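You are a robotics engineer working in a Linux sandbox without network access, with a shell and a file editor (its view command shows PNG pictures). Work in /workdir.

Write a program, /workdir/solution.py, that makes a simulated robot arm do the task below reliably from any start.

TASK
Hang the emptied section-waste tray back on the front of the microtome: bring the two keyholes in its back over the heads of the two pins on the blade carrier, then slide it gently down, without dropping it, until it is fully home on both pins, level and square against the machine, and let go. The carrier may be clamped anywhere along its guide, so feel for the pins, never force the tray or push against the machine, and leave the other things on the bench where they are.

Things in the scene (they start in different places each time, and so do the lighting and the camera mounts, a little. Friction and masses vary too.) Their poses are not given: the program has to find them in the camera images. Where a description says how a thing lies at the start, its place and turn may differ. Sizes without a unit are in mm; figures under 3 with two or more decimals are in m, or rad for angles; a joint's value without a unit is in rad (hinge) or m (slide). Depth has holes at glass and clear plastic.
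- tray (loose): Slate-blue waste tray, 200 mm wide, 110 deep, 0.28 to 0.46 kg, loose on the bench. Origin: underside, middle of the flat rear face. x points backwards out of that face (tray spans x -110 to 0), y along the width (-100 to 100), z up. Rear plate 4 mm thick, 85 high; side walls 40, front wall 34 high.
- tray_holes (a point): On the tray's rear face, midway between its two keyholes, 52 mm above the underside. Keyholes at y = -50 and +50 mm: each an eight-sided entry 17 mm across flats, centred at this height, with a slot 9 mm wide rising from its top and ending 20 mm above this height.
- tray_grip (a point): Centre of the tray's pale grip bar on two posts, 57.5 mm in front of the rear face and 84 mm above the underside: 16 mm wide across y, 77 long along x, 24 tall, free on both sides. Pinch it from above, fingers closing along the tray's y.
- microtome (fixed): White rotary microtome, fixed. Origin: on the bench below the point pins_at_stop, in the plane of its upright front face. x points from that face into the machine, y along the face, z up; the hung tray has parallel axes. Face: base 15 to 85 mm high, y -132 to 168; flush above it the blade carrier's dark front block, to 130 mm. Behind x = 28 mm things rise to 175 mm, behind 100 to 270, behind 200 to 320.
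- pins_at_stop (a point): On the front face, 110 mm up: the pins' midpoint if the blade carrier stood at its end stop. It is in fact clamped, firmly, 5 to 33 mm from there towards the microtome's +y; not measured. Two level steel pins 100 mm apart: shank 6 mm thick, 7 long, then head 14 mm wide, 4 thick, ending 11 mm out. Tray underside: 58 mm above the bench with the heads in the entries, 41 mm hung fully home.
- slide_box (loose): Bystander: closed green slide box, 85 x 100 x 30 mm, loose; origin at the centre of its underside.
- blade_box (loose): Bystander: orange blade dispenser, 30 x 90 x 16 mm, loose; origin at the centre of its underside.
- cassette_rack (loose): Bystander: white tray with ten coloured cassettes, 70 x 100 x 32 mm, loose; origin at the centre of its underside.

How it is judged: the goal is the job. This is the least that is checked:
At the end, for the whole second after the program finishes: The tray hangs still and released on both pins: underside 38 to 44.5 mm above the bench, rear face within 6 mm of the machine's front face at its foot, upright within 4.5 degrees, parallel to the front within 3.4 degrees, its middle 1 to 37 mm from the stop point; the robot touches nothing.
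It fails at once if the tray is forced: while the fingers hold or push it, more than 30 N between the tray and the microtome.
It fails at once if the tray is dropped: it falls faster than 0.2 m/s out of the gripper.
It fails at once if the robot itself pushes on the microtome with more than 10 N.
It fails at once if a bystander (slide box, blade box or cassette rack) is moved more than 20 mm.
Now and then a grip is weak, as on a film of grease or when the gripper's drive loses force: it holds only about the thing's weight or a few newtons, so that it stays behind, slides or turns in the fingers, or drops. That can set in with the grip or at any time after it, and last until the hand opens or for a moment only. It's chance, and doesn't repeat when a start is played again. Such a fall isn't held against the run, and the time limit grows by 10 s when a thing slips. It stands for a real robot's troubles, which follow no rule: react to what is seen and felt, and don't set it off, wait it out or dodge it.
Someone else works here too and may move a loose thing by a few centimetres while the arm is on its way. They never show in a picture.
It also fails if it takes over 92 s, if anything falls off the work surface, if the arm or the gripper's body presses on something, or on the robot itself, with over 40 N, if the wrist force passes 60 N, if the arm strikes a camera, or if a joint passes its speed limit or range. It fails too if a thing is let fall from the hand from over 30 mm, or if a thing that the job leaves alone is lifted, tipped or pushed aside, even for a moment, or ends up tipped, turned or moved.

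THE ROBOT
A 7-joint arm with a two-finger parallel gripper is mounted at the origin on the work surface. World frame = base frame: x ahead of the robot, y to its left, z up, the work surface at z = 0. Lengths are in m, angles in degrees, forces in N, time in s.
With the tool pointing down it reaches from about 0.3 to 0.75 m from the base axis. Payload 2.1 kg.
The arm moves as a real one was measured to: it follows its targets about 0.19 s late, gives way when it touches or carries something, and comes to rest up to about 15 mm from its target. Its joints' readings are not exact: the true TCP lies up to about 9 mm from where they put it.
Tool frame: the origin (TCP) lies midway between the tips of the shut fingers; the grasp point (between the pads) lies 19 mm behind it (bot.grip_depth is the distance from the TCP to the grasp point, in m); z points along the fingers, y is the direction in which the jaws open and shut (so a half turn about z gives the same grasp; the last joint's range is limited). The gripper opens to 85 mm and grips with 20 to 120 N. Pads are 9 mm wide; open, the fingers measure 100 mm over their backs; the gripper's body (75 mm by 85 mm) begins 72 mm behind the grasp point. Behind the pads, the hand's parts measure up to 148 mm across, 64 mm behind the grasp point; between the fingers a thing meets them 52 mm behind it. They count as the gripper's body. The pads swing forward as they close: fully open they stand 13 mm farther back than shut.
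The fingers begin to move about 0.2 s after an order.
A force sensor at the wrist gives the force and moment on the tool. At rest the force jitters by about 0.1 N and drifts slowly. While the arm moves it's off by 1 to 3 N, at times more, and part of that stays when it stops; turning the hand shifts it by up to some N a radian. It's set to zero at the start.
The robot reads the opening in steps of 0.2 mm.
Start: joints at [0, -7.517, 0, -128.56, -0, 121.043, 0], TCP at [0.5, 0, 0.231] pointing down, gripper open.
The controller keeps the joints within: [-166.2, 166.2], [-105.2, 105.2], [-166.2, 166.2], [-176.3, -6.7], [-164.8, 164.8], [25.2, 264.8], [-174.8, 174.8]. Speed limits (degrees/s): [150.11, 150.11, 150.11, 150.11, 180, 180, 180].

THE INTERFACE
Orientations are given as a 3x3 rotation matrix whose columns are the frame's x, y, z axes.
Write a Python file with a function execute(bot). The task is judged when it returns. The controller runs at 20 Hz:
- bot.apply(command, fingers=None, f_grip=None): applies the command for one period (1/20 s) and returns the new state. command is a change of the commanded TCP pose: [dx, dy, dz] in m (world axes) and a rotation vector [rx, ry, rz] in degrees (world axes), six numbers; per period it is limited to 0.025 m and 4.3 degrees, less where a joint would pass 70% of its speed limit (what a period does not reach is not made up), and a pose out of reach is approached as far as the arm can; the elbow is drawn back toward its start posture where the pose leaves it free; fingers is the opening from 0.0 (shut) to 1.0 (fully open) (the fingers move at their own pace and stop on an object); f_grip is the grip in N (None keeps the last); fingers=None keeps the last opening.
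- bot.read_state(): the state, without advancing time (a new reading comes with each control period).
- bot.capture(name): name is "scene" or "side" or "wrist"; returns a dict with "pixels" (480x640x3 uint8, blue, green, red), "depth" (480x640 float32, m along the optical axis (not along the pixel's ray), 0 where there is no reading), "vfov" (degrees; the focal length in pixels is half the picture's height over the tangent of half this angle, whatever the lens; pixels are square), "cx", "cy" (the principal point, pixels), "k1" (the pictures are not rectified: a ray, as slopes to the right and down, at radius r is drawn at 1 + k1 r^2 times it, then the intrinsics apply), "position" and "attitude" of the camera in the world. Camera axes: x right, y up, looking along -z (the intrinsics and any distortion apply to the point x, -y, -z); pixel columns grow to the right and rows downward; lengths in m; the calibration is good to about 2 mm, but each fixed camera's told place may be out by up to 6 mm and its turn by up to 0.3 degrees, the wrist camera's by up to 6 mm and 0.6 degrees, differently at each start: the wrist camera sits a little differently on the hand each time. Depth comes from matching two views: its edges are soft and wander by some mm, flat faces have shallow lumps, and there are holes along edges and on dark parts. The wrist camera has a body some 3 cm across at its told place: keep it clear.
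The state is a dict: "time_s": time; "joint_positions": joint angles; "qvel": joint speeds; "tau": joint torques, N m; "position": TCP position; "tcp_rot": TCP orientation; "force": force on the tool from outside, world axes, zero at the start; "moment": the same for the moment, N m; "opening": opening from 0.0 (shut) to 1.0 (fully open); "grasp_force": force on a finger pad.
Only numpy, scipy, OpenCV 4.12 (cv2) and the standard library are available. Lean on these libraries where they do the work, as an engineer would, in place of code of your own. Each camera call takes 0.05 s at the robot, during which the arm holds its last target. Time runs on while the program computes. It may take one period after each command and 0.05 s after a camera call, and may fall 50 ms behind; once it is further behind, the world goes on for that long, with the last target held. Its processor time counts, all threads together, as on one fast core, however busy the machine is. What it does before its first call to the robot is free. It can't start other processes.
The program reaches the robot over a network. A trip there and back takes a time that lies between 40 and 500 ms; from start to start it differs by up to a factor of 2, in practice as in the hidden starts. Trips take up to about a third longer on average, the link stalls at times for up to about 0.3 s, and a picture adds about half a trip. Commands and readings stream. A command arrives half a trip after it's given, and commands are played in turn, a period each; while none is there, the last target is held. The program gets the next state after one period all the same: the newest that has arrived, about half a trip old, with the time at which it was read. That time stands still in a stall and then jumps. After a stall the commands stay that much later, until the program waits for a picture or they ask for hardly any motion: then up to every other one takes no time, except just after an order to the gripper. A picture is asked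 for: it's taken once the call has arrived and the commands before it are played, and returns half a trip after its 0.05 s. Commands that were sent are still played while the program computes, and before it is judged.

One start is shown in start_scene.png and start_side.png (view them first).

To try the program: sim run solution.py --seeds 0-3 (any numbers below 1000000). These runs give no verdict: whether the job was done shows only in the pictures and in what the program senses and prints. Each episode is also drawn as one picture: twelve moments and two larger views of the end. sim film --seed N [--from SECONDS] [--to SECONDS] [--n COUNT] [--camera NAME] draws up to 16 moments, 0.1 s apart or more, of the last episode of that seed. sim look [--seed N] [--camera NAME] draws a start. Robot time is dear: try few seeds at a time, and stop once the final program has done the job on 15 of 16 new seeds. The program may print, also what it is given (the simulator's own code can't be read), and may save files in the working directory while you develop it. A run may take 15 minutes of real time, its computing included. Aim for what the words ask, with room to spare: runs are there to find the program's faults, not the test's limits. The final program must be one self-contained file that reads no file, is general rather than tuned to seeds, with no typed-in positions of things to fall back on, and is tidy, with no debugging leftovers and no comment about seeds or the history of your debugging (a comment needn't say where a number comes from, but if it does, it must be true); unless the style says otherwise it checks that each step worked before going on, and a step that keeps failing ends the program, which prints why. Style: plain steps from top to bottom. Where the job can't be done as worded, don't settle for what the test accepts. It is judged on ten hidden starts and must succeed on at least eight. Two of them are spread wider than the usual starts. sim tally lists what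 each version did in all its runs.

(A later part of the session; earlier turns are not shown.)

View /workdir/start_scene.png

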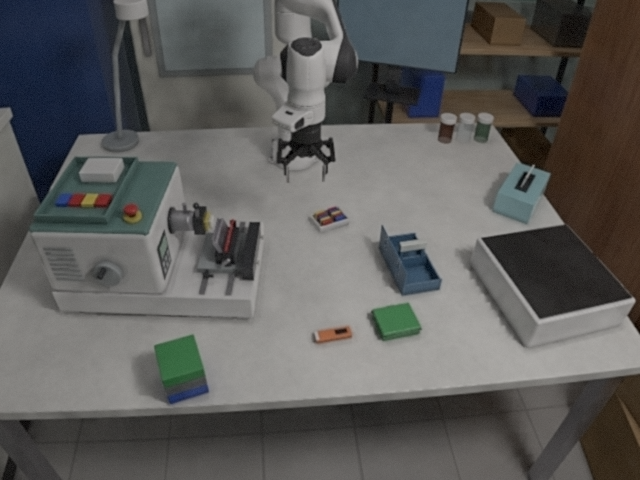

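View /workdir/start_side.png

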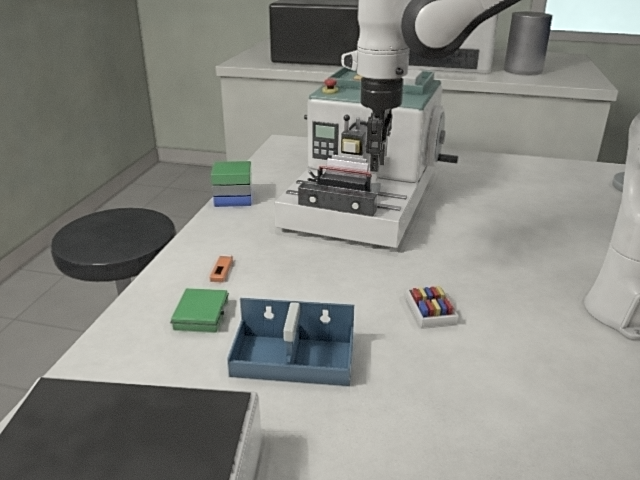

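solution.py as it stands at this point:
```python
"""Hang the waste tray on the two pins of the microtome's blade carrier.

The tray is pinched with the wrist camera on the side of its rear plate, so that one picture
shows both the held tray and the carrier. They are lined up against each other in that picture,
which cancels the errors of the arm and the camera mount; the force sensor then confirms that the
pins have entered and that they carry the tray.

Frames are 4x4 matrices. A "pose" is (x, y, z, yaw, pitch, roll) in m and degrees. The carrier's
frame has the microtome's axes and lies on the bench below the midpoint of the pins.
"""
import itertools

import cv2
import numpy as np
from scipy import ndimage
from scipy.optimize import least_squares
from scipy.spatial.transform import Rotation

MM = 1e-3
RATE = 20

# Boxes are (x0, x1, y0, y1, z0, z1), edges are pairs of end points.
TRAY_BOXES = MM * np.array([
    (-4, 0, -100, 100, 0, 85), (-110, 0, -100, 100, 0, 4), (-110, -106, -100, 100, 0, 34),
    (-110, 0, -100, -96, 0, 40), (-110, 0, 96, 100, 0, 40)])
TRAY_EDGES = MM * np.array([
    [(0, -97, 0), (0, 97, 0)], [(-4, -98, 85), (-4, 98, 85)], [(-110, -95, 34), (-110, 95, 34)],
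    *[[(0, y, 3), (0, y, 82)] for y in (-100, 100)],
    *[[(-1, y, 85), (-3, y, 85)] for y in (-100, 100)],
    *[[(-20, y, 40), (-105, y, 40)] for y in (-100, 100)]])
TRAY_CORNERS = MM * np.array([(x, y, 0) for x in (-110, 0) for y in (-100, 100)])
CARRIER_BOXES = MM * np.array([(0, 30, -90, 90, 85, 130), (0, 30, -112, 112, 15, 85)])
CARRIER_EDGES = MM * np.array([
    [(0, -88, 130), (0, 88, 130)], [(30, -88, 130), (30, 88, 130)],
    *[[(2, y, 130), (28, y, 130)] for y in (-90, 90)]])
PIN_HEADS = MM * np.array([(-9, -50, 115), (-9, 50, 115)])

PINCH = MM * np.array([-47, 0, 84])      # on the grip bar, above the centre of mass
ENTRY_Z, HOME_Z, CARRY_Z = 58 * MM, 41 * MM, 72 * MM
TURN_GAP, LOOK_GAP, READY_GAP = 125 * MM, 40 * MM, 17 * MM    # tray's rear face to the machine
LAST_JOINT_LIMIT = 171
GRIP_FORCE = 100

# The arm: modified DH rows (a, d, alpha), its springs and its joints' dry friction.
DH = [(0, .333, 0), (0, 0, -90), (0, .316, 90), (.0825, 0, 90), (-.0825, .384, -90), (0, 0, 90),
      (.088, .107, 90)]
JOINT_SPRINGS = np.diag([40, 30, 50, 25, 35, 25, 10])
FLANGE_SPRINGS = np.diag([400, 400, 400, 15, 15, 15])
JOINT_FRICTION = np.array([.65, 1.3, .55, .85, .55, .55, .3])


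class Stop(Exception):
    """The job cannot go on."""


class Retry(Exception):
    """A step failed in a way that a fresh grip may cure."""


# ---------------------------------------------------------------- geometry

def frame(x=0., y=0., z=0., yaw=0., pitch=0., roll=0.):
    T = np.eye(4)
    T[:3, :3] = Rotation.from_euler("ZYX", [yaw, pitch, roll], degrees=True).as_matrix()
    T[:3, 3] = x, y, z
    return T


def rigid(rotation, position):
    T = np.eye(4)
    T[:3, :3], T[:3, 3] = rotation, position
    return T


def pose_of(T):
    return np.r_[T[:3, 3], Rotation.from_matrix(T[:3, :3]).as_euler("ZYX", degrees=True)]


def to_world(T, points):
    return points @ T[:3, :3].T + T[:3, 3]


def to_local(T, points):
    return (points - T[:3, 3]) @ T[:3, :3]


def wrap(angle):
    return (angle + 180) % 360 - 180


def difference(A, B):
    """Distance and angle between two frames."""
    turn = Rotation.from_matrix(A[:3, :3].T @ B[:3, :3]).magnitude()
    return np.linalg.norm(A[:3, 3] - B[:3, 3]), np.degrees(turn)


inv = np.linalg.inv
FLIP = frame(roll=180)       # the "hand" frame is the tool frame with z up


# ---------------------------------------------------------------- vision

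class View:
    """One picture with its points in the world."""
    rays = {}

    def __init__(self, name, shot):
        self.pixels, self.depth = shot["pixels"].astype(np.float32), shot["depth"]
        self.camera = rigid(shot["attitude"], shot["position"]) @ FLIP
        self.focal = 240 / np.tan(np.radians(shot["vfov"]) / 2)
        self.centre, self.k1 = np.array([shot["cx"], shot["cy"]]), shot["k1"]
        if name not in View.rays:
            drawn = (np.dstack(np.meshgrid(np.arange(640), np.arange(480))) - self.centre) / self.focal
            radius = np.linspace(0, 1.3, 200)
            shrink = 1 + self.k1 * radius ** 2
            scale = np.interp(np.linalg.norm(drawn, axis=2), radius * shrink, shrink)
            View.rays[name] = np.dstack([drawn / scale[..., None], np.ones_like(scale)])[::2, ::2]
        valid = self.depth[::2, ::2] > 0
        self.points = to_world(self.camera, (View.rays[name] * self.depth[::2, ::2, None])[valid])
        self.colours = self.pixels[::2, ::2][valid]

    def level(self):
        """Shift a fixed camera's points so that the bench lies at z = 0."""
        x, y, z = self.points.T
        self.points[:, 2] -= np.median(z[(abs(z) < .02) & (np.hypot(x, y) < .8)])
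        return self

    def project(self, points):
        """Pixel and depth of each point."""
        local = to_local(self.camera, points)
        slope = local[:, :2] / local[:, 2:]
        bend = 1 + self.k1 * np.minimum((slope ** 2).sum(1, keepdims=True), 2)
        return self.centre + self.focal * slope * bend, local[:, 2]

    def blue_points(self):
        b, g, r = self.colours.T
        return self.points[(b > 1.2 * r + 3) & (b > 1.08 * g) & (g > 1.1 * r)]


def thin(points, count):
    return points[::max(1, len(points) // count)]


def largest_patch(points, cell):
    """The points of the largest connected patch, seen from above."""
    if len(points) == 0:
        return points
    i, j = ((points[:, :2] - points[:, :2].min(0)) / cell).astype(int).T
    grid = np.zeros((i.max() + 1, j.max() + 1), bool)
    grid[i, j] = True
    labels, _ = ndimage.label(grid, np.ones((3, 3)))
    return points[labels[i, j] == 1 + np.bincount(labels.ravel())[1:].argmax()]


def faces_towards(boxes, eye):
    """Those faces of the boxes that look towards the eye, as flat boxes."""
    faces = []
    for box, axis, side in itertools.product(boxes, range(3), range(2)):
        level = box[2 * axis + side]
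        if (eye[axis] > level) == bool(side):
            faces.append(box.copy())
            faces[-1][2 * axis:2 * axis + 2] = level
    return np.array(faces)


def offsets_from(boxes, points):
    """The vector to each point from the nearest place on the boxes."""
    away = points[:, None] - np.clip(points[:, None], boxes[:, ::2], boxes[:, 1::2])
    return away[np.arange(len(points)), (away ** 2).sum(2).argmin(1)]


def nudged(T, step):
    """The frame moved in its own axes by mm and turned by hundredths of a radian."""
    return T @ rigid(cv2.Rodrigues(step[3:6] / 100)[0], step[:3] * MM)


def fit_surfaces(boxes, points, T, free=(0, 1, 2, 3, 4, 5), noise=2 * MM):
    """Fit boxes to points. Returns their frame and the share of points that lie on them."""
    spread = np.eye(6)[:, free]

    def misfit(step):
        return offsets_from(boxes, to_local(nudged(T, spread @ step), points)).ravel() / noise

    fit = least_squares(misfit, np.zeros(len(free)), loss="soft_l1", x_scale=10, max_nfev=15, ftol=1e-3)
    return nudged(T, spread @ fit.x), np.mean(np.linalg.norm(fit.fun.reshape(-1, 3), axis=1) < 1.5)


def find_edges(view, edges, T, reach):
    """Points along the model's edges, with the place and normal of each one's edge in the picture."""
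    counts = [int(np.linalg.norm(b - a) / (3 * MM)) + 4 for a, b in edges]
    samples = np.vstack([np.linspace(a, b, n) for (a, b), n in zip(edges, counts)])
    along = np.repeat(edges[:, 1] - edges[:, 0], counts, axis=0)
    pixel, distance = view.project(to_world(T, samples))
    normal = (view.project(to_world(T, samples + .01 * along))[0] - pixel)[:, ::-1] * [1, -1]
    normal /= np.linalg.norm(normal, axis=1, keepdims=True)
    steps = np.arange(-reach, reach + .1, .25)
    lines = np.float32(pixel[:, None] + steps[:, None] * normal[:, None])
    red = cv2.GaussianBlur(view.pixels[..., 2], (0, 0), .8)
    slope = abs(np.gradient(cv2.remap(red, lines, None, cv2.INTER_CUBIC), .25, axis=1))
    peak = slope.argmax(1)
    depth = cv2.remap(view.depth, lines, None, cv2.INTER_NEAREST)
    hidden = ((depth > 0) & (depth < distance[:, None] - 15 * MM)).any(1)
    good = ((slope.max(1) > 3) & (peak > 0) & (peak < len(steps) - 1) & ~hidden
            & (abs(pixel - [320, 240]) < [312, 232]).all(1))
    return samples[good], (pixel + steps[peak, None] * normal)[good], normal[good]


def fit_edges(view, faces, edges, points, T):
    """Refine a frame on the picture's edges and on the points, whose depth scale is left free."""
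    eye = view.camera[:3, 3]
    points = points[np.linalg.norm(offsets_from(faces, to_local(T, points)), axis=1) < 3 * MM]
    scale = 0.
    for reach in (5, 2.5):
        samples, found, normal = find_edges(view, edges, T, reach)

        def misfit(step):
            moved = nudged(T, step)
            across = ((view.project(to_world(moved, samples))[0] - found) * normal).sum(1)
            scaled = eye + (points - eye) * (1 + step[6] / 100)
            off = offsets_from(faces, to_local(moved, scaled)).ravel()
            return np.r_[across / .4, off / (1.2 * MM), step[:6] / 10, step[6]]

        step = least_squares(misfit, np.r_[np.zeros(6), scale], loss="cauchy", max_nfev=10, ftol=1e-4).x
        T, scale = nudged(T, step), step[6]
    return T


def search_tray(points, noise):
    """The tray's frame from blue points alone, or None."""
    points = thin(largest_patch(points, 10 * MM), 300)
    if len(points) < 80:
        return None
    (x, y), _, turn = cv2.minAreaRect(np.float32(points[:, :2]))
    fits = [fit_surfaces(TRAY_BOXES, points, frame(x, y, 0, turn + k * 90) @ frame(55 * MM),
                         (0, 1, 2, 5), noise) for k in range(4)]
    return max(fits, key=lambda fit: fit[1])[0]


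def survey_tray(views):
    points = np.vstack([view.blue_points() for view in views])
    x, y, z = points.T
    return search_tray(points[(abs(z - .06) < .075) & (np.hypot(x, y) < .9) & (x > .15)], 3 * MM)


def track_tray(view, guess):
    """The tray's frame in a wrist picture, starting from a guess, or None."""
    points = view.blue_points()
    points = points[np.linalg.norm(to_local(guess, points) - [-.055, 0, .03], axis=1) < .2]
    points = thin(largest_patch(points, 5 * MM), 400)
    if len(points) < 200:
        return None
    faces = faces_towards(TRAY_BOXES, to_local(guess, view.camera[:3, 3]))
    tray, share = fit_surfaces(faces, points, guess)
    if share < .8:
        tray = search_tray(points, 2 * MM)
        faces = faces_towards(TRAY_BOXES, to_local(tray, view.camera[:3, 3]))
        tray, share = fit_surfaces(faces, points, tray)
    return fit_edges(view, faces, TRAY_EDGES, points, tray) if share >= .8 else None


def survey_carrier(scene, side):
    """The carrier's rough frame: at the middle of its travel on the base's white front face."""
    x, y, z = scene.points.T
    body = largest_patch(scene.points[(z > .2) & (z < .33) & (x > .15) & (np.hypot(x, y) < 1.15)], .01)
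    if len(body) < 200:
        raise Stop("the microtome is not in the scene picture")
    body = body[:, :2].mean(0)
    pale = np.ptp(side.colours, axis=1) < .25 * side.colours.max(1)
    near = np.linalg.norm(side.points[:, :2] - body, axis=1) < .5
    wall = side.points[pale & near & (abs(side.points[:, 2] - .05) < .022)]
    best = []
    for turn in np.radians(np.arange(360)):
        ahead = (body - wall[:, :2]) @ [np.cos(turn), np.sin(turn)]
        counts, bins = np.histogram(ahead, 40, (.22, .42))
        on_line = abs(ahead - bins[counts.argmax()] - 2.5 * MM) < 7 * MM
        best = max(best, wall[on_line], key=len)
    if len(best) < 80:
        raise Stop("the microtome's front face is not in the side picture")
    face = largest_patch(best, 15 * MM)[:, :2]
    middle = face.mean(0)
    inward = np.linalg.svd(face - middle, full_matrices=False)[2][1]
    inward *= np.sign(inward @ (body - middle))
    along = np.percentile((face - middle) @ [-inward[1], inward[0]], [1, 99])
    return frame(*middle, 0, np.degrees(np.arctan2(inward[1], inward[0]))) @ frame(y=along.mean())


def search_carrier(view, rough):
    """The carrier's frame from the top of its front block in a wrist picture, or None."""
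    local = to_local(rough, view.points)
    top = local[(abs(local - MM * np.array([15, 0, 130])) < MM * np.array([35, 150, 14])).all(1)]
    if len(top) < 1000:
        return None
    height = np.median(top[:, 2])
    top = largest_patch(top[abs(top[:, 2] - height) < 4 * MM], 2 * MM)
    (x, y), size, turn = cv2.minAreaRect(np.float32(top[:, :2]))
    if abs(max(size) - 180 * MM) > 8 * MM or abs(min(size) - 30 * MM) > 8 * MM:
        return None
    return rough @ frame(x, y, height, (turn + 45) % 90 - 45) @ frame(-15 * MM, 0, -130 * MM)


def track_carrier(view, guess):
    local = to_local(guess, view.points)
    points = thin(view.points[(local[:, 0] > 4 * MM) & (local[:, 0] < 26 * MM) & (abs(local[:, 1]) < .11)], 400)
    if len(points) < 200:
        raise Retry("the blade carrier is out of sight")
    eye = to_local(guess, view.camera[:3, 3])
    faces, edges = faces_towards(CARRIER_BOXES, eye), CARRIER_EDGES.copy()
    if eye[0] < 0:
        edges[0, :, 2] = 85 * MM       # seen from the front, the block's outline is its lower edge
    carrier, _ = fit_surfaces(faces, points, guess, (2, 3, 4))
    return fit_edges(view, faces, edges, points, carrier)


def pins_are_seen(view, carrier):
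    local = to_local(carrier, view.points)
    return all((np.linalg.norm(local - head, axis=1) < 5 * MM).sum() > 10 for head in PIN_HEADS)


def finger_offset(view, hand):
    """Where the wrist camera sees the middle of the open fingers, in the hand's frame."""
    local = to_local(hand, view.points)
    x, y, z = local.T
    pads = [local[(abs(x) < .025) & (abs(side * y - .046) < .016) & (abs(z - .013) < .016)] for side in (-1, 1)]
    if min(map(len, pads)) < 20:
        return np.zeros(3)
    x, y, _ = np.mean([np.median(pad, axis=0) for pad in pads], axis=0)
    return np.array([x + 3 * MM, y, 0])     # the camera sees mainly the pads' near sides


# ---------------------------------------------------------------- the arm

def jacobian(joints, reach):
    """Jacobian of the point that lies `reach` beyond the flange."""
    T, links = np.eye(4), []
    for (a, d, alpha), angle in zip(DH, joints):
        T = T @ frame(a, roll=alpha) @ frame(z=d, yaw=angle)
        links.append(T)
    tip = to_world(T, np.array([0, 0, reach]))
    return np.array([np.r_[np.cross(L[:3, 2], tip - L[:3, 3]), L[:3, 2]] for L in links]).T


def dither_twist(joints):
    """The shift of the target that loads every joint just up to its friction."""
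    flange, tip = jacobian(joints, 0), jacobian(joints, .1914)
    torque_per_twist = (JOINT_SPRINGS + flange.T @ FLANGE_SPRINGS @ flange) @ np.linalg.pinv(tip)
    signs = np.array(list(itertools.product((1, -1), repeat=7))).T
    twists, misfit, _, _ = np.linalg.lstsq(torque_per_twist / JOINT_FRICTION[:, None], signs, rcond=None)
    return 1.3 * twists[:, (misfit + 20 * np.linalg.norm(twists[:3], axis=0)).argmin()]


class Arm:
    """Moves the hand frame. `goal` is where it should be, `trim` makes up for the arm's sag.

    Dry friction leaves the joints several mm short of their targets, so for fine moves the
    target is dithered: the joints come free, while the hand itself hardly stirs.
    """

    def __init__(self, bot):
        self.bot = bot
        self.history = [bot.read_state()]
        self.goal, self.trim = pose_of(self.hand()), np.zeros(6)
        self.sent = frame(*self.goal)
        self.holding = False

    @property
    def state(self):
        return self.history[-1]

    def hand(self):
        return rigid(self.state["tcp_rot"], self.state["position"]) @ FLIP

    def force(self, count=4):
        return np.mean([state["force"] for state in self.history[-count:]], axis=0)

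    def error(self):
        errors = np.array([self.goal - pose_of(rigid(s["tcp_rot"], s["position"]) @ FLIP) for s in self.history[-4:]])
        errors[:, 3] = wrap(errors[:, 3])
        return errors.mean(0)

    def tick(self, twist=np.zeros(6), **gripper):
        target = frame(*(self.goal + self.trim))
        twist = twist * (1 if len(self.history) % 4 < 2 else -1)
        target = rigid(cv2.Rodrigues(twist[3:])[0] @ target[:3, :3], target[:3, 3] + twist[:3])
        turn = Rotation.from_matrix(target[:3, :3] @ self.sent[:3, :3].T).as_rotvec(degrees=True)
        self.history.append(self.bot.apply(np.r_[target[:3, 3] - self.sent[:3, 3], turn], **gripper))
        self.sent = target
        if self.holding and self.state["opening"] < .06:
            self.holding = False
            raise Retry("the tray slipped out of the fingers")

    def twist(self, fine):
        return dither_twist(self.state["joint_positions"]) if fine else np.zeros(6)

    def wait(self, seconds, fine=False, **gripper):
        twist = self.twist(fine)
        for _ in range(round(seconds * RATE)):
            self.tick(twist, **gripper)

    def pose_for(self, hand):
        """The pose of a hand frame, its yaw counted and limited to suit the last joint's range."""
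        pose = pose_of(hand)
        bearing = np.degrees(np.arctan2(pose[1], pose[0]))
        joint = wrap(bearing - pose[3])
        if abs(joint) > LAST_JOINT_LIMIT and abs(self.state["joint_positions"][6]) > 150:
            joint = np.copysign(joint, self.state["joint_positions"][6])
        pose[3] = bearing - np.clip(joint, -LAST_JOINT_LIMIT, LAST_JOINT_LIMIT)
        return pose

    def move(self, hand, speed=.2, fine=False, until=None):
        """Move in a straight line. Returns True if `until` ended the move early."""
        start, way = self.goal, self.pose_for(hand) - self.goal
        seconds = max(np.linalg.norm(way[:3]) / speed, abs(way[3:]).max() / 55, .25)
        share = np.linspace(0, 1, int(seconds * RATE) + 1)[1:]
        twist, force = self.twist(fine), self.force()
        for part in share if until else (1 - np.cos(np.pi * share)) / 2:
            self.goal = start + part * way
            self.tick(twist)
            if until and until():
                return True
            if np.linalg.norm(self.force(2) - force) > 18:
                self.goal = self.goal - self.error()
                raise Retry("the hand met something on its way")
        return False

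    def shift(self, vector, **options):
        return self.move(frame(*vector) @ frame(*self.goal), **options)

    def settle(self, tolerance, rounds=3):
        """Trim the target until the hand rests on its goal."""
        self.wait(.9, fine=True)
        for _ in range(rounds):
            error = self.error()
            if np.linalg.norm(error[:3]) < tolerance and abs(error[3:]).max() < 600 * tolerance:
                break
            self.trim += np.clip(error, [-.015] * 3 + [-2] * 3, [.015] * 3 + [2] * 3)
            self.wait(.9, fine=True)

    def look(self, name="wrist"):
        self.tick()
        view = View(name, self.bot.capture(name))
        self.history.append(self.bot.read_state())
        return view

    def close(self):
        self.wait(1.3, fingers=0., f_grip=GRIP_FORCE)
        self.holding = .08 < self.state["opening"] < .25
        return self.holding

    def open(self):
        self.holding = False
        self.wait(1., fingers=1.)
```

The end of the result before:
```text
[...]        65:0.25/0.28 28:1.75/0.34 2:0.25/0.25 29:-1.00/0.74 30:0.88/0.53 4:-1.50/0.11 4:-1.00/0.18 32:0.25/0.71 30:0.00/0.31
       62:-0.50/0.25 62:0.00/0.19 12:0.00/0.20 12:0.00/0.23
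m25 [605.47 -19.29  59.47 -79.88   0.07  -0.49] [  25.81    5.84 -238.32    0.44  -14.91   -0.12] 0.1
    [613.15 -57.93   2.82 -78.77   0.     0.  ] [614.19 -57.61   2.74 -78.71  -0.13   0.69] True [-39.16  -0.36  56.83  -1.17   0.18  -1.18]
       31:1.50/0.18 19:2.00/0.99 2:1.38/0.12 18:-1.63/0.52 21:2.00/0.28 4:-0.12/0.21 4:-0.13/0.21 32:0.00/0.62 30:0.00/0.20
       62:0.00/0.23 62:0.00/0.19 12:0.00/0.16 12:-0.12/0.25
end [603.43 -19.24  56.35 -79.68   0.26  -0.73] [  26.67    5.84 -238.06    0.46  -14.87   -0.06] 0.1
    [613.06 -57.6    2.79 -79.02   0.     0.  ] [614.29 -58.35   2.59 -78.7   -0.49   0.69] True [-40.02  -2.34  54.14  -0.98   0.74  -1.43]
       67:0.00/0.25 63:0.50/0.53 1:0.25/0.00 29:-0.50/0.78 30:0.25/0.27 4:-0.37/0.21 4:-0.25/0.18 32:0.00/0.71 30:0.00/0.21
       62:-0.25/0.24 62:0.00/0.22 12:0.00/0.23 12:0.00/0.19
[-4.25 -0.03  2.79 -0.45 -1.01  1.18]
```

```bash
cd /workdir; python3 - <<'E'
s=open('solution.py').read()
s=s.replace("""    scale = 0.
    for reach in (5, 2.5):""","""    for reach in (5, 2.5, 2.5):""")
s=s.replace("""        step = least_squares(misfit, np.r_[np.zeros(6), scale], loss="cauchy", max_nfev=10, ftol=1e-4).x
        T, scale = nudged(T, step), step[6]
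""","""        T = nudged(T, least_squares(misfit, np.zeros(7), loss="soft_l1", max_nfev=20, ftol=1e-4).x)
""")
open('solution.py','w').write(s)
E
OMP_NUM_THREADS=1 OPENBLAS_NUM_THREADS=1 python3 v.py | tail -26
```

```text
[ 523.02  292.87    5.45 -118.28    0.      0.  ] [ 546.4  -155.02    0.    -99.9     0.      0.  ] [-1.64  1.41  0.  ] 0.08 0.05
a200 [539.72 205.23   1.34 146.01   1.35  -0.2 ] [  57.18    6.53 -363.79   -0.2   -14.07    0.44] 0.22
       - 69:0.25/0.21 59:-0.25/0.43 4:0.75/0.74 4:-1.25/0.48 4:-0.25/0.11 4:0.50/0.00 32:0.00/0.26 32:0.00/0.24
a130 [538.6  205.57   1.48 146.05   1.02  -0.19] [  45.92    8.68 -298.46   -0.12  -14.65   -0.2 ] 0.1
       2:0.87/0.12 69:0.00/0.39 43:0.00/0.21 7:0.25/0.88 25:-0.25/0.77 4:-0.38/0.13 4:0.13/0.13 31:0.00/0.24 31:-0.25/0.23
a66 [537.63 206.15   1.68 146.1    0.84  -0.15] [  25.93    4.64 -237.31   -0.19  -14.49   -0.74] 0.11
       66:0.25/0.17 69:0.00/0.29 43:-0.25/0.20 30:0.25/0.29 30:-0.50/0.31 4:-0.13/0.21 4:0.00/0.18 27:0.25/0.21 24:-0.12/0.20
lift [544.56 207.34  59.18 146.61   1.18   0.12] [  26.77    5.95 -238.2     0.35  -14.76   -0.08] 0.12
       68:0.00/0.24 69:0.00/0.29 1:0.00/0.00 30:0.00/0.26 30:-0.25/0.34 4:-0.38/0.28 4:0.25/0.25 31:0.00/0.79 30:0.00/0.18
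m100 [593.6   56.49  57.41 -80.41   1.5   -1.02] [  26.67    5.7  -237.99    0.34  -14.87   -0.18] 0.11
       68:0.00/0.26 67:0.50/0.44 3:0.25/0.12 28:-0.50/0.68 30:-0.25/0.27 4:-0.25/0.32 4:0.00/0.18 32:0.00/0.21 30:0.00/0.23
m60 [602.2   13.97  58.18 -79.78   0.35  -0.49] [  26.64    5.85 -238.06    0.48  -14.84   -0.05] 0.1
       68:0.00/0.31 64:0.50/0.57 3:0.25/1.18 29:0.00/0.64 30:0.25/0.26 4:-0.00/0.32 4:-0.25/0.18 32:0.00/0.42 30:0.00/0.18
m40 [604.94  -6.31  60.52 -79.97  -0.63  -0.38] [  26.6     5.7  -237.01    0.39  -15.61   -0.03] 0.1
    [613.5  -57.48   2.77 -79.07   0.     0.  ] [614.61 -58.13   2.66 -78.73  -0.41   0.62] True [-52.29   1.27  58.22  -1.24  -0.24  -1.01]
       67:0.00/0.23 11:2.25/1.30 2:-0.13/0.13 24:-0.75/0.82 29:0.75/0.77 4:-0.50/0.00 4:-1.50/0.18 32:0.00/0.85 30:0.00/0.36
       62:-0.50/0.23 62:0.00/0.20 12:0.00/0.20 12:0.00/0.20
m25 [605.47 -20.04  59.46 -80.08   0.05  -0.57] [  26.52    5.7  -238.13    0.22  -14.92   -0.16] 0.12
    [613.15 -57.93   2.82 -78.77   0.     0.  ] [614.22 -57.73   2.71 -78.71  -0.18   0.7 ] True [-38.5   -0.52  56.88  -1.38   0.22  -1.27]
       67:0.00/0.37 63:1.00/0.59 1:0.25/0.00 27:-1.50/0.60 30:-0.25/0.22 4:-0.12/0.28 4:0.00/0.18 32:-0.25/0.69 30:0.00/0.25
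       62:0.00/0.22 62:0.00/0.19 12:0.00/0.18 12:0.00/0.25
end [603.38 -19.28  56.33 -79.73   0.34  -0.75] [  26.72    5.77 -238.08    0.41  -14.79   -0.07] 0.13
    [613.06 -57.6    2.79 -79.02   0.     0.  ] [614.24 -58.02   2.63 -78.7   -0.34   0.69] True [-39.8   -2.41  53.97  -1.03   0.67  -1.45]
       68:0.00/0.22 64:0.00/0.55 1:0.25/0.00 28:-0.50/0.80 30:-0.25/0.24 4:-0.25/0.27 4:0.00/0.18 32:0.12/0.71 30:0.00/0.19
       62:-0.25/0.26 62:0.00/0.22 12:0.00/0.19 12:0.00/0.18
[-4.25 -0.03  2.79 -0.45 -1.01  1.18]
```

```bash
cd /workdir; python3 - <<'E'
s=open('solution.py').read()
s=s.replace("""    red = cv2.GaussianBlur(view.pixels[..., 2], (0, 0), .8)
    slope = abs(np.gradient(cv2.remap(red, lines, None, cv2.INTER_CUBIC), .25, axis=1))
""","""    blue, _, red = cv2.split(np.gradient(cv2.remap(view.smooth, lines, None, cv2.INTER_CUBIC), .25, axis=1))
    slope = np.hypot(red, 3 * (blue - red))
""")
s=s.replace("""        self.camera = rigid""","""        self.smooth = cv2.GaussianBlur(self.pixels, (0, 0), .8)
        self.camera = rigid""")
s=s.replace("""def fit_edges(view, faces, edges, points, T):
    \"\"\"Refine a frame on the picture's edges and on the points, whose depth scale is left free.\"\"\"
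    eye = view.camera[:3, 3]
    points = points[np.linalg.norm(offsets_from(faces, to_local(T, points)), axis=1) < 3 * MM]
    for reach in (5, 2.5, 2.5):
""","""def fit_edges(view, faces, edges, T):
    \"\"\"Refine a frame on the picture's edges and on its depth, whose scale is left free.\"\"\"
    eye = view.camera[:3, 3]
    points = view.points[::11]
    points = thin(points[np.linalg.norm(offsets_from(faces, to_local(T, points)), axis=1) < 3 * MM], 400)
    for reach in (7, 4, 2.5):
""")
s=s.replace("TRAY_EDGES, points, tray)","TRAY_EDGES, tray)").replace("faces, edges, points, carrier)","faces, edges, carrier)")
s=s.replace("(-110, 0, 96, 100, 0, 40)])","(-110, 0, 96, 100, 0, 40), (-96, -19, -8, 8, 72, 96)])")
open('solution.py','w').write(s)
E
cat >> v.py <<'E'
im=cv2.resize(c['pixels'],None,fx=3,fy=3,interpolation=cv2.INTER_CUBIC)
for e,X in E:
    sm,fo,no=find_edges(v,e,X,2.5)
    for p,q in zip(v.project(to_world(X,sm))[0],fo):
        cv2.circle(im,tuple(np.int32(p*3+1.5)),1,(0,0,255),-1);cv2.circle(im,tuple(np.int32(q*3+1.5)),1,(0,255,0),-1)
cv2.imwrite('pics/a.png',im[:1200])
E
OMP_NUM_THREADS=1 OPENBLAS_NUM_THREADS=1 python3 v.py | tail -26
```

View /workdir/pics/a.png

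```text
[ 523.49  292.66    4.9  -118.14    0.      0.  ] [ 546.4  -155.02    0.    -99.9     0.      0.  ] [-1.64  1.41  0.  ] 0.27 0.05
a200 [539.31 205.49   1.56 146.02   1.06  -0.24] [  57.59    6.54 -363.45   -0.19  -14.37    0.39] 1.01
       - 69:0.25/0.25 60:0.00/0.14 8:0.25/0.77 4:-1.25/0.48 4:-0.25/0.11 4:0.25/0.11 32:0.00/0.28 32:0.00/0.26
a130 [538.51 205.65   1.56 146.04   0.93  -0.2 ] [  46.02    8.67 -298.35   -0.13  -14.74   -0.21] 0.13
       5:0.75/0.10 69:0.00/0.31 43:-0.25/0.23 8:0.25/0.88 27:-0.50/0.71 4:-0.50/0.11 4:0.00/0.11 31:0.00/0.27 31:0.00/0.24
a66 [537.63 206.18   1.67 146.09   0.83  -0.13] [  25.95    4.61 -237.31   -0.19  -14.5    -0.72] 0.13
       66:0.25/0.19 69:0.00/0.30 43:-0.25/0.20 30:0.25/0.34 30:-0.50/0.34 4:-0.12/0.21 4:0.12/0.28 27:0.00/0.25 24:0.00/0.22
lift [544.52 207.35  59.2  146.62   1.16   0.11] [  26.8     5.96 -238.17    0.36  -14.78   -0.09] 0.12
       68:0.00/0.25 69:0.00/0.28 1:0.00/0.00 30:0.25/0.29 30:-0.25/0.35 4:-0.38/0.28 4:0.25/0.18 32:0.00/0.40 30:0.00/0.24
m100 [595.57  57.29  53.99 -80.31   1.29  -0.91] [  27.17    7.83 -241.37    0.44  -15.09   -0.1 ] 0.17
       62:0.00/0.28 67:0.00/0.48 - 20:-2.00/0.41 29:0.00/0.30 - 4:0.50/0.18 32:0.25/0.24 31:-0.25/0.24
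m60 [602.19  13.94  58.01 -79.85   0.4   -0.58] [  26.71    5.84 -238.22    0.4   -14.79   -0.13] 0.14
       67:0.00/0.27 67:0.00/0.46 2:0.00/0.00 30:-0.12/0.61 30:-0.25/0.28 4:-0.63/0.28 4:0.12/0.21 32:-0.25/0.29 30:0.00/0.22
m40 [604.94  -6.13  59.44 -79.97   0.22  -0.49] [  26.7     5.74 -238.11    0.4   -14.77   -0.14] 0.15
    [613.5  -57.48   2.77 -79.07   0.     0.  ] [614.63 -58.01   2.66 -78.72  -0.35   0.66] True [-52.42   1.31  57.09  -1.26   0.56  -1.16]
       65:0.00/0.24 66:0.00/0.45 2:0.12/0.12 30:-0.25/0.45 30:-0.25/0.23 2:-2.00/0.00 4:0.00/0.18 32:0.00/0.38 30:0.00/0.21
       62:-0.50/0.27 62:0.00/0.20 12:0.00/0.22 12:-0.12/0.19
m25 [607.5  -19.42  56.1  -79.88  -0.11  -0.5 ] [  27.12    7.85 -241.43    0.43  -15.08   -0.14] 0.17
    [613.15 -57.93   2.82 -78.77   0.     0.  ] [614.16 -57.54   2.76 -78.71  -0.09   0.68] True [-38.6    1.57  53.38  -1.17  -0.03  -1.18]
       50:0.00/0.24 66:0.00/0.49 1:-2.00/0.00 15:-1.50/1.14 30:0.00/0.32 1:-2.00/0.00 4:0.50/0.18 32:0.25/0.27 31:0.00/0.26
       62:0.00/0.22 62:0.00/0.19 12:0.00/0.17 12:0.12/0.19
end [605.26 -18.45  52.91 -79.74   0.05  -0.8 ] [  27.12    7.82 -241.48    0.39  -15.07   -0.11] 0.17
    [613.06 -57.6    2.79 -79.02   0.     0.  ] [614.18 -57.49   2.71 -78.69  -0.1    0.72] True [-39.95  -0.46  50.29  -1.05   0.14  -1.51]
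       51:0.00/0.23 67:0.00/0.40 - 14:-1.63/1.41 30:0.00/0.29 1:-2.00/0.00 4:0.62/0.21 32:0.25/0.22 31:0.00/0.23
       62:-0.25/0.25 62:0.00/0.21 12:0.00/0.18 12:0.12/0.19
[-4.25 -0.03  2.79 -0.45 -1.01  1.18]
```

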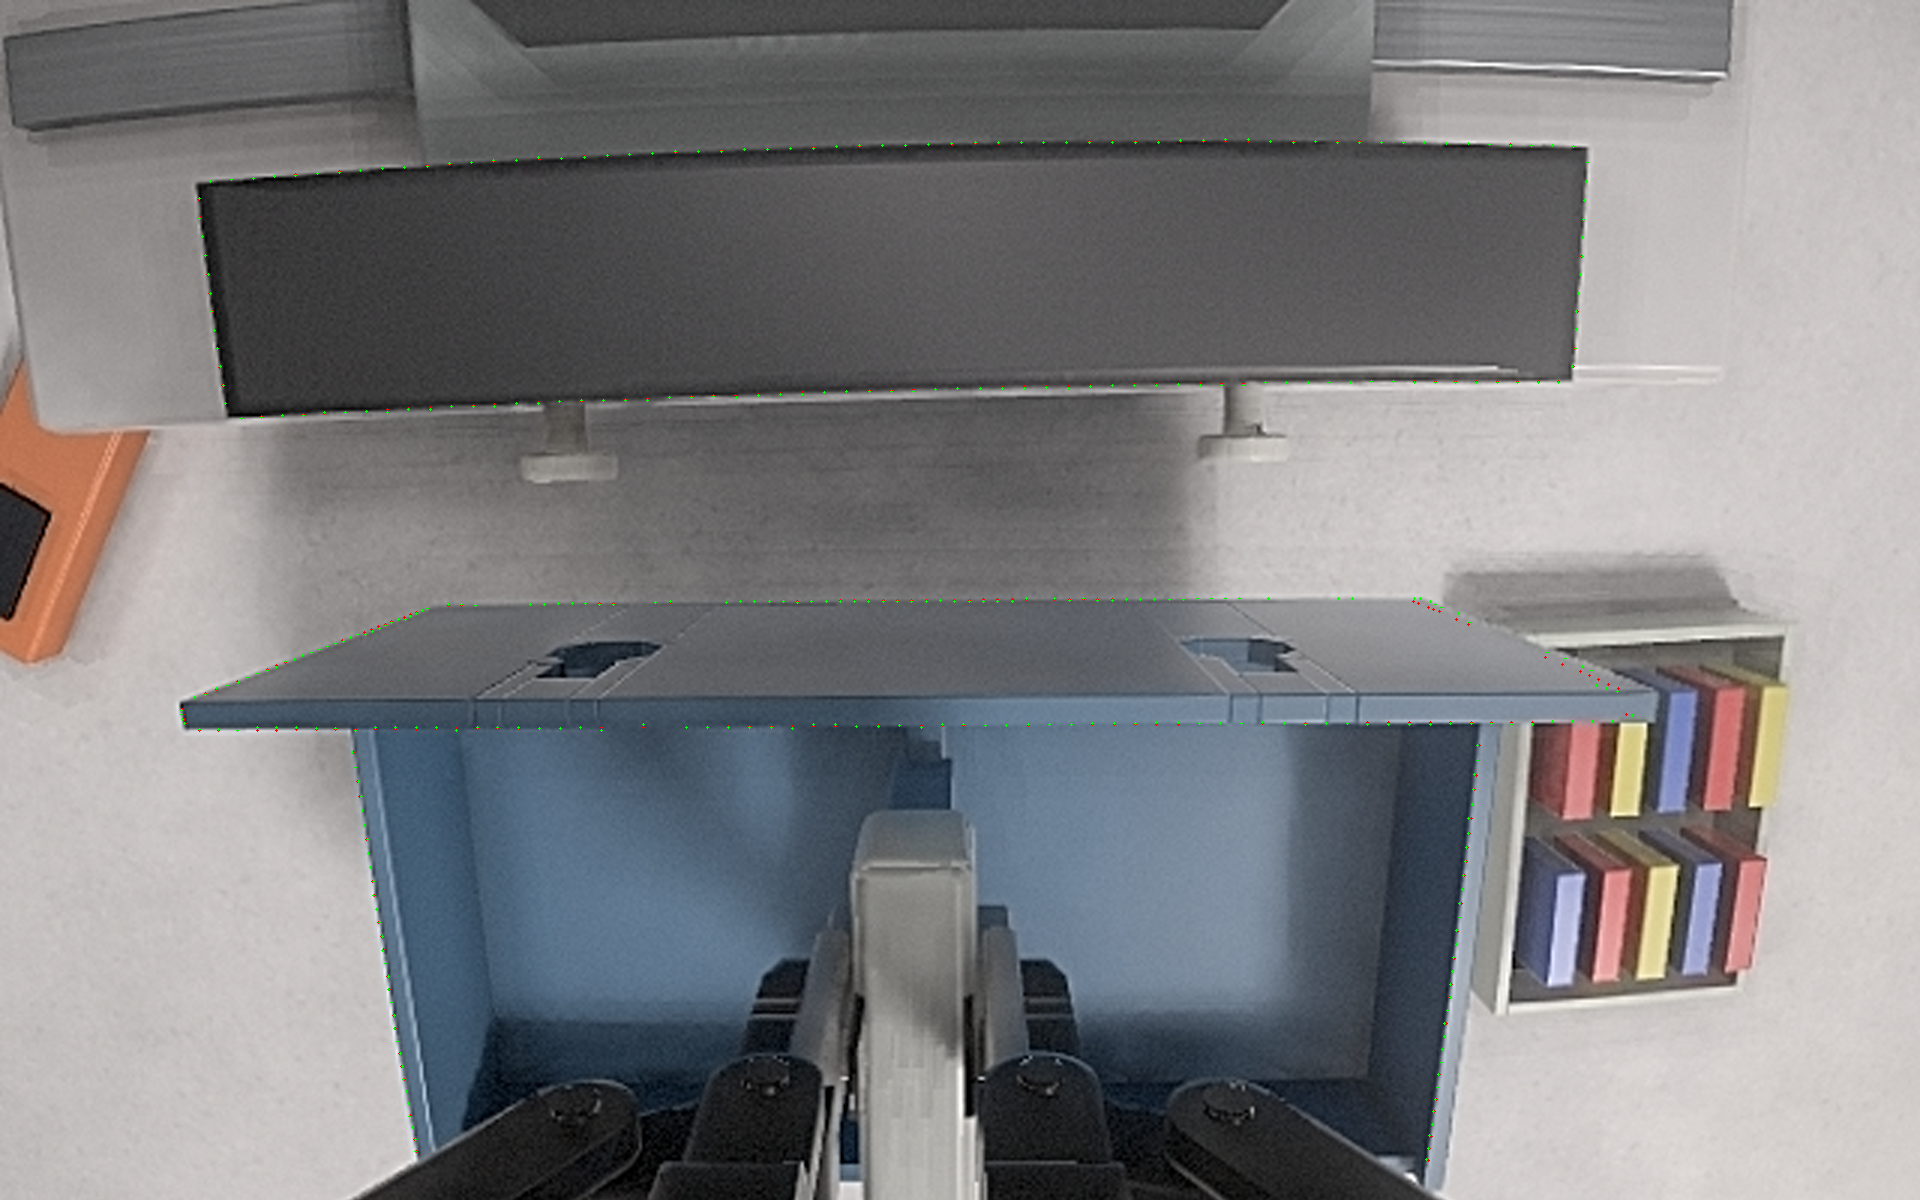

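```bash
cd /workdir; cat > v2.py <<'E'
import pickle,glob,time
from solution import *
import solution as S
np.set_printoptions(suppress=True,precision=2,linewidth=150)
U=np.r_[1e3,1e3,1e3,1,1,1]
log,caps,t,m=pickle.load(open('data/ex1.pkl','rb'))
for k in ['lift','m100','m60','m40','m25','end']:
    c,s,_=caps[k+'_wrist'];v=View('wrist',c);Cm=v.camera@FLIP@frame(yaw=90)
    T=Cm@frame(*(np.array([26.7,5.8,-238.15,.4,-14.78,-.1])/U))
    P=v.blue_points();P=P[np.linalg.norm(to_local(T, P) - [-.055, 0, .03], axis=1) < .2];P=thin(largest_patch(P,.005),400)
    F=faces_towards(TRAY_BOXES,to_local(T,v.camera[:3,3]))
    T2,sh=fit_surfaces(F,P,T);print(k,pose_of(inv(Cm)@T2)*U,sh)
    L=to_local(T,v.points)*1e3;x,y,z=L.T
    def md(m,a):return np.median(L[m,a]).round(2) if m.any() else None
    print('  floor',md((abs(z-4)<4)&(abs(y)<85)&(x<-10)&(x>-100),2),'bar',md((abs(z-96)<3)&(abs(y)<5),2),'ptop',md((abs(z-85)<3)&(abs(x+2)<1)&(abs(y)<95),2),'rear',md((abs(z-40)<30)&(abs(x)<4)&(abs(y)<95),0),
      'walls',[md((abs(z-22)<10)&(abs(y*s-96)<6)&(x<-10)&(x>-100),1) for s in(-1,1)],'wtop',[md((abs(z-40)<5)&(abs(y*s-98)<1)&(x<-10)&(x>-100),2) for s in(-1,1)],'front',md((abs(z-18)<8)&(abs(x+106)<6)&(abs(y)<85),0))
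E
python3 v2.py
```

```text
lift [  25.16    6.08 -238.17    0.37  -14.72   -0.13] 0.9388753056234719
  floor 4.31 bar 96.23 ptop 85.26 rear 0.08 walls [np.float64(-95.83), np.float64(96.35)] wtop [np.float64(40.06), np.float64(40.04)] front -105.37
m100 [  25.48    6.34 -237.85    0.62  -15.     -0.2 ] 0.9367396593673966
  floor 4.36 bar 96.23 ptop 85.19 rear 0.06 walls [np.float64(-95.95), np.float64(96.24)] wtop [np.float64(39.96), np.float64(39.86)] front -105.45
m60 [  25.57    6.49 -237.91    1.01  -14.97   -0.21] 0.927536231884058
  floor 4.31 bar 96.24 ptop 85.26 rear 0.06 walls [np.float64(-96.02), np.float64(96.24)] wtop [np.float64(39.99), np.float64(39.88)] front -105.41
m40 [  24.82    6.29 -238.06    0.76  -14.86   -0.24] 0.9084158415841584
  floor 4.35 bar 96.29 ptop 85.2 rear 0.08 walls [np.float64(-96.06), np.float64(96.27)] wtop [np.float64(40.01), np.float64(39.93)] front -105.33
m25 [  25.4     5.9  -237.75    0.38  -15.07   -0.07] 0.9187192118226601
  floor 4.34 bar 96.28 ptop 85.23 rear 0.03 walls [np.float64(-96.05), np.float64(96.26)] wtop [np.float64(40.05), np.float64(40.0)] front -105.78
end [  26.04    6.78 -237.72    1.01  -14.96   -0.29] 0.9310344827586207
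  floor 4.33 bar 96.28 ptop 85.2 rear 0.05 walls [np.float64(-95.98), np.float64(96.17)] wtop [np.float64(39.99), np.float64(40.07)] front -105.59
```

```bash
cd /workdir; python3 - <<'E'
s=open('solution.py').read()
old=s[s.index("def fit_edges"):s.index("        samples, found, normal =")]
s=s.replace(old,'''def refine(view, faces, edges, T):
    """Refine a frame on the picture's depth, then on its edges too, leaving the depth's scale free."""
    eye = view.camera[:3, 3]
    points = view.points[::11]
    points = thin(points[np.linalg.norm(offsets_from(faces, to_local(T, points)), axis=1) < 3 * MM], 700)
    T, _ = fit_surfaces(faces, points, T, noise=.7 * MM)
    for reach in (3.5, 2):
''')
s=s.replace("fit_edges(","refine(")
s=s.replace("""        T = nudged(T, least_squares(misfit, np.zeros(7), loss="soft_l1", max_nfev=20, ftol=1e-4).x)
""","""        step = least_squares(misfit, np.zeros(7), loss="soft_l1", max_nfev=20, ftol=1e-4).x
        T = nudged(T, step)
    print("   scale %.2f"%step[6],len(samples))#DBG
""")
s=s.replace("step[:6] / 10, step[6]]","step[:6] / 10, 3 * step[6]]")
open('solution.py','w').write(s)
E
OMP_NUM_THREADS=1 OPENBLAS_NUM_THREADS=1 python3 v.py | tail -38
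```

```text
[ 523.49  292.66    4.9  -118.14    0.      0.  ] [ 546.4  -155.02    0.    -99.9     0.      0.  ] [-1.64  1.41  0.  ] 0.09 0.05
   scale 0.04 226
a200 [539.27 205.52   1.66 146.03   1.03  -0.25] [  57.61    6.53 -363.34   -0.18  -14.39    0.38] 0.43
       1:0.50/0.00 69:0.25/0.24 60:0.00/0.14 8:0.37/0.73 4:-1.25/0.48 4:-0.12/0.12 4:0.25/0.32 32:0.12/0.27 32:0.00/0.25
   scale 0.10 258
a130 [538.31 205.77   1.78 146.07   0.78  -0.18] [  46.19    8.68 -298.08   -0.1   -14.88   -0.2 ] 0.16
       23:0.50/0.23 69:0.00/0.29 43:-0.50/0.28 10:0.25/0.79 28:-0.25/0.60 4:-0.25/0.11 4:-0.12/0.12 31:0.25/0.26 31:0.00/0.25
   scale 0.10 296
a66 [537.62 206.17   1.69 146.1    0.83  -0.17] [  25.94    4.63 -237.3    -0.18  -14.5    -0.75] 0.12
       66:0.25/0.21 69:0.00/0.29 43:-0.25/0.19 30:0.25/0.34 30:-0.50/0.34 4:-0.12/0.21 4:0.12/0.21 27:0.25/0.23 24:0.00/0.21
   scale 0.13 267
lift [544.54 207.34  59.2  146.61   1.17   0.11] [  26.78    5.96 -238.17    0.35  -14.78   -0.1 ] 0.17
       68:0.00/0.25 69:0.00/0.27 1:0.00/0.00 30:0.00/0.26 30:-0.37/0.35 4:-0.37/0.28 4:0.13/0.21 32:0.00/0.39 30:0.00/0.23
   scale 0.09 267
m100 [593.64  56.45  57.34 -80.36   1.57  -0.89] [  26.73    5.74 -238.04    0.39  -14.81   -0.07] 0.19
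       67:0.00/0.27 68:0.00/0.43 3:0.25/0.12 29:0.00/0.69 30:-0.25/0.27 4:-0.25/0.18 4:0.12/0.13 32:0.00/0.24 30:0.00/0.25
   scale 0.09 266
m60 [602.11  13.88  58.18 -79.86   0.4   -0.56] [  26.71    5.75 -238.05    0.38  -14.79   -0.1 ] 0.18
       68:0.00/0.28 67:0.00/0.47 2:0.25/0.00 30:0.00/0.60 30:-0.25/0.24 4:0.13/0.28 4:-0.25/0.11 32:0.00/0.37 30:0.00/0.22
   scale 0.07 263
m40 [604.94  -6.17  59.54 -79.97   0.19  -0.49] [  26.71    5.74 -237.99    0.4   -14.8    -0.14] 0.17
   scale 0.10 131
    [613.5  -57.48   2.77 -79.07   0.     0.  ] [614.62 -57.95   2.69 -78.72  -0.33   0.66] True [-52.34   1.3   57.14  -1.25   0.5   -1.16]
       64:0.00/0.24 66:0.00/0.44 2:0.13/0.13 30:-0.25/0.46 30:-0.25/0.21 4:-2.00/0.11 4:-0.25/0.18 32:0.00/0.35 30:0.00/0.22
       62:-0.50/0.24 62:0.00/0.19 12:0.00/0.20 12:0.12/0.19
   scale 0.08 264
m25 [605.53 -20.25  59.55 -79.92   0.18  -0.47] [  26.71    5.73 -238.      0.39  -14.8    -0.09] 0.17
   scale -0.12 74
    [613.15 -57.93   2.82 -78.77   0.     0.  ] [614.11 -58.71   2.95 -78.7   -0.64   0.69] True [-38.77  -0.19  57.04  -1.23   0.8   -1.17]
       67:0.00/0.22 66:0.00/0.44 1:0.25/0.00 29:-0.25/0.75 30:-0.25/0.22 4:0.00/0.18 4:-0.12/0.12 32:0.00/0.49 30:0.00/0.23
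       62:0.25/0.21 62:0.00/0.19 12:-1.13/0.22 12:-0.25/0.23
   scale 0.09 264
end [603.34 -19.31  56.38 -79.74   0.33  -0.77] [  26.72    5.73 -238.02    0.39  -14.8    -0.09] 0.17
   scale 0.10 86
    [613.06 -57.6    2.79 -79.02   0.     0.  ] [614.18 -57.43   2.7  -78.7   -0.08   0.73] True [-39.44  -2.48  53.77  -1.05   0.39  -1.51]
       68:0.00/0.23 67:0.00/0.60 1:0.25/0.00 29:-0.50/0.72 30:-0.25/0.25 4:0.00/0.18 4:0.13/0.21 32:0.00/0.57 30:0.00/0.22
       62:-0.25/0.27 62:0.00/0.21 12:0.00/0.18 12:0.12/0.21
[-4.25 -0.03  2.79 -0.45 -1.01  1.18]
```

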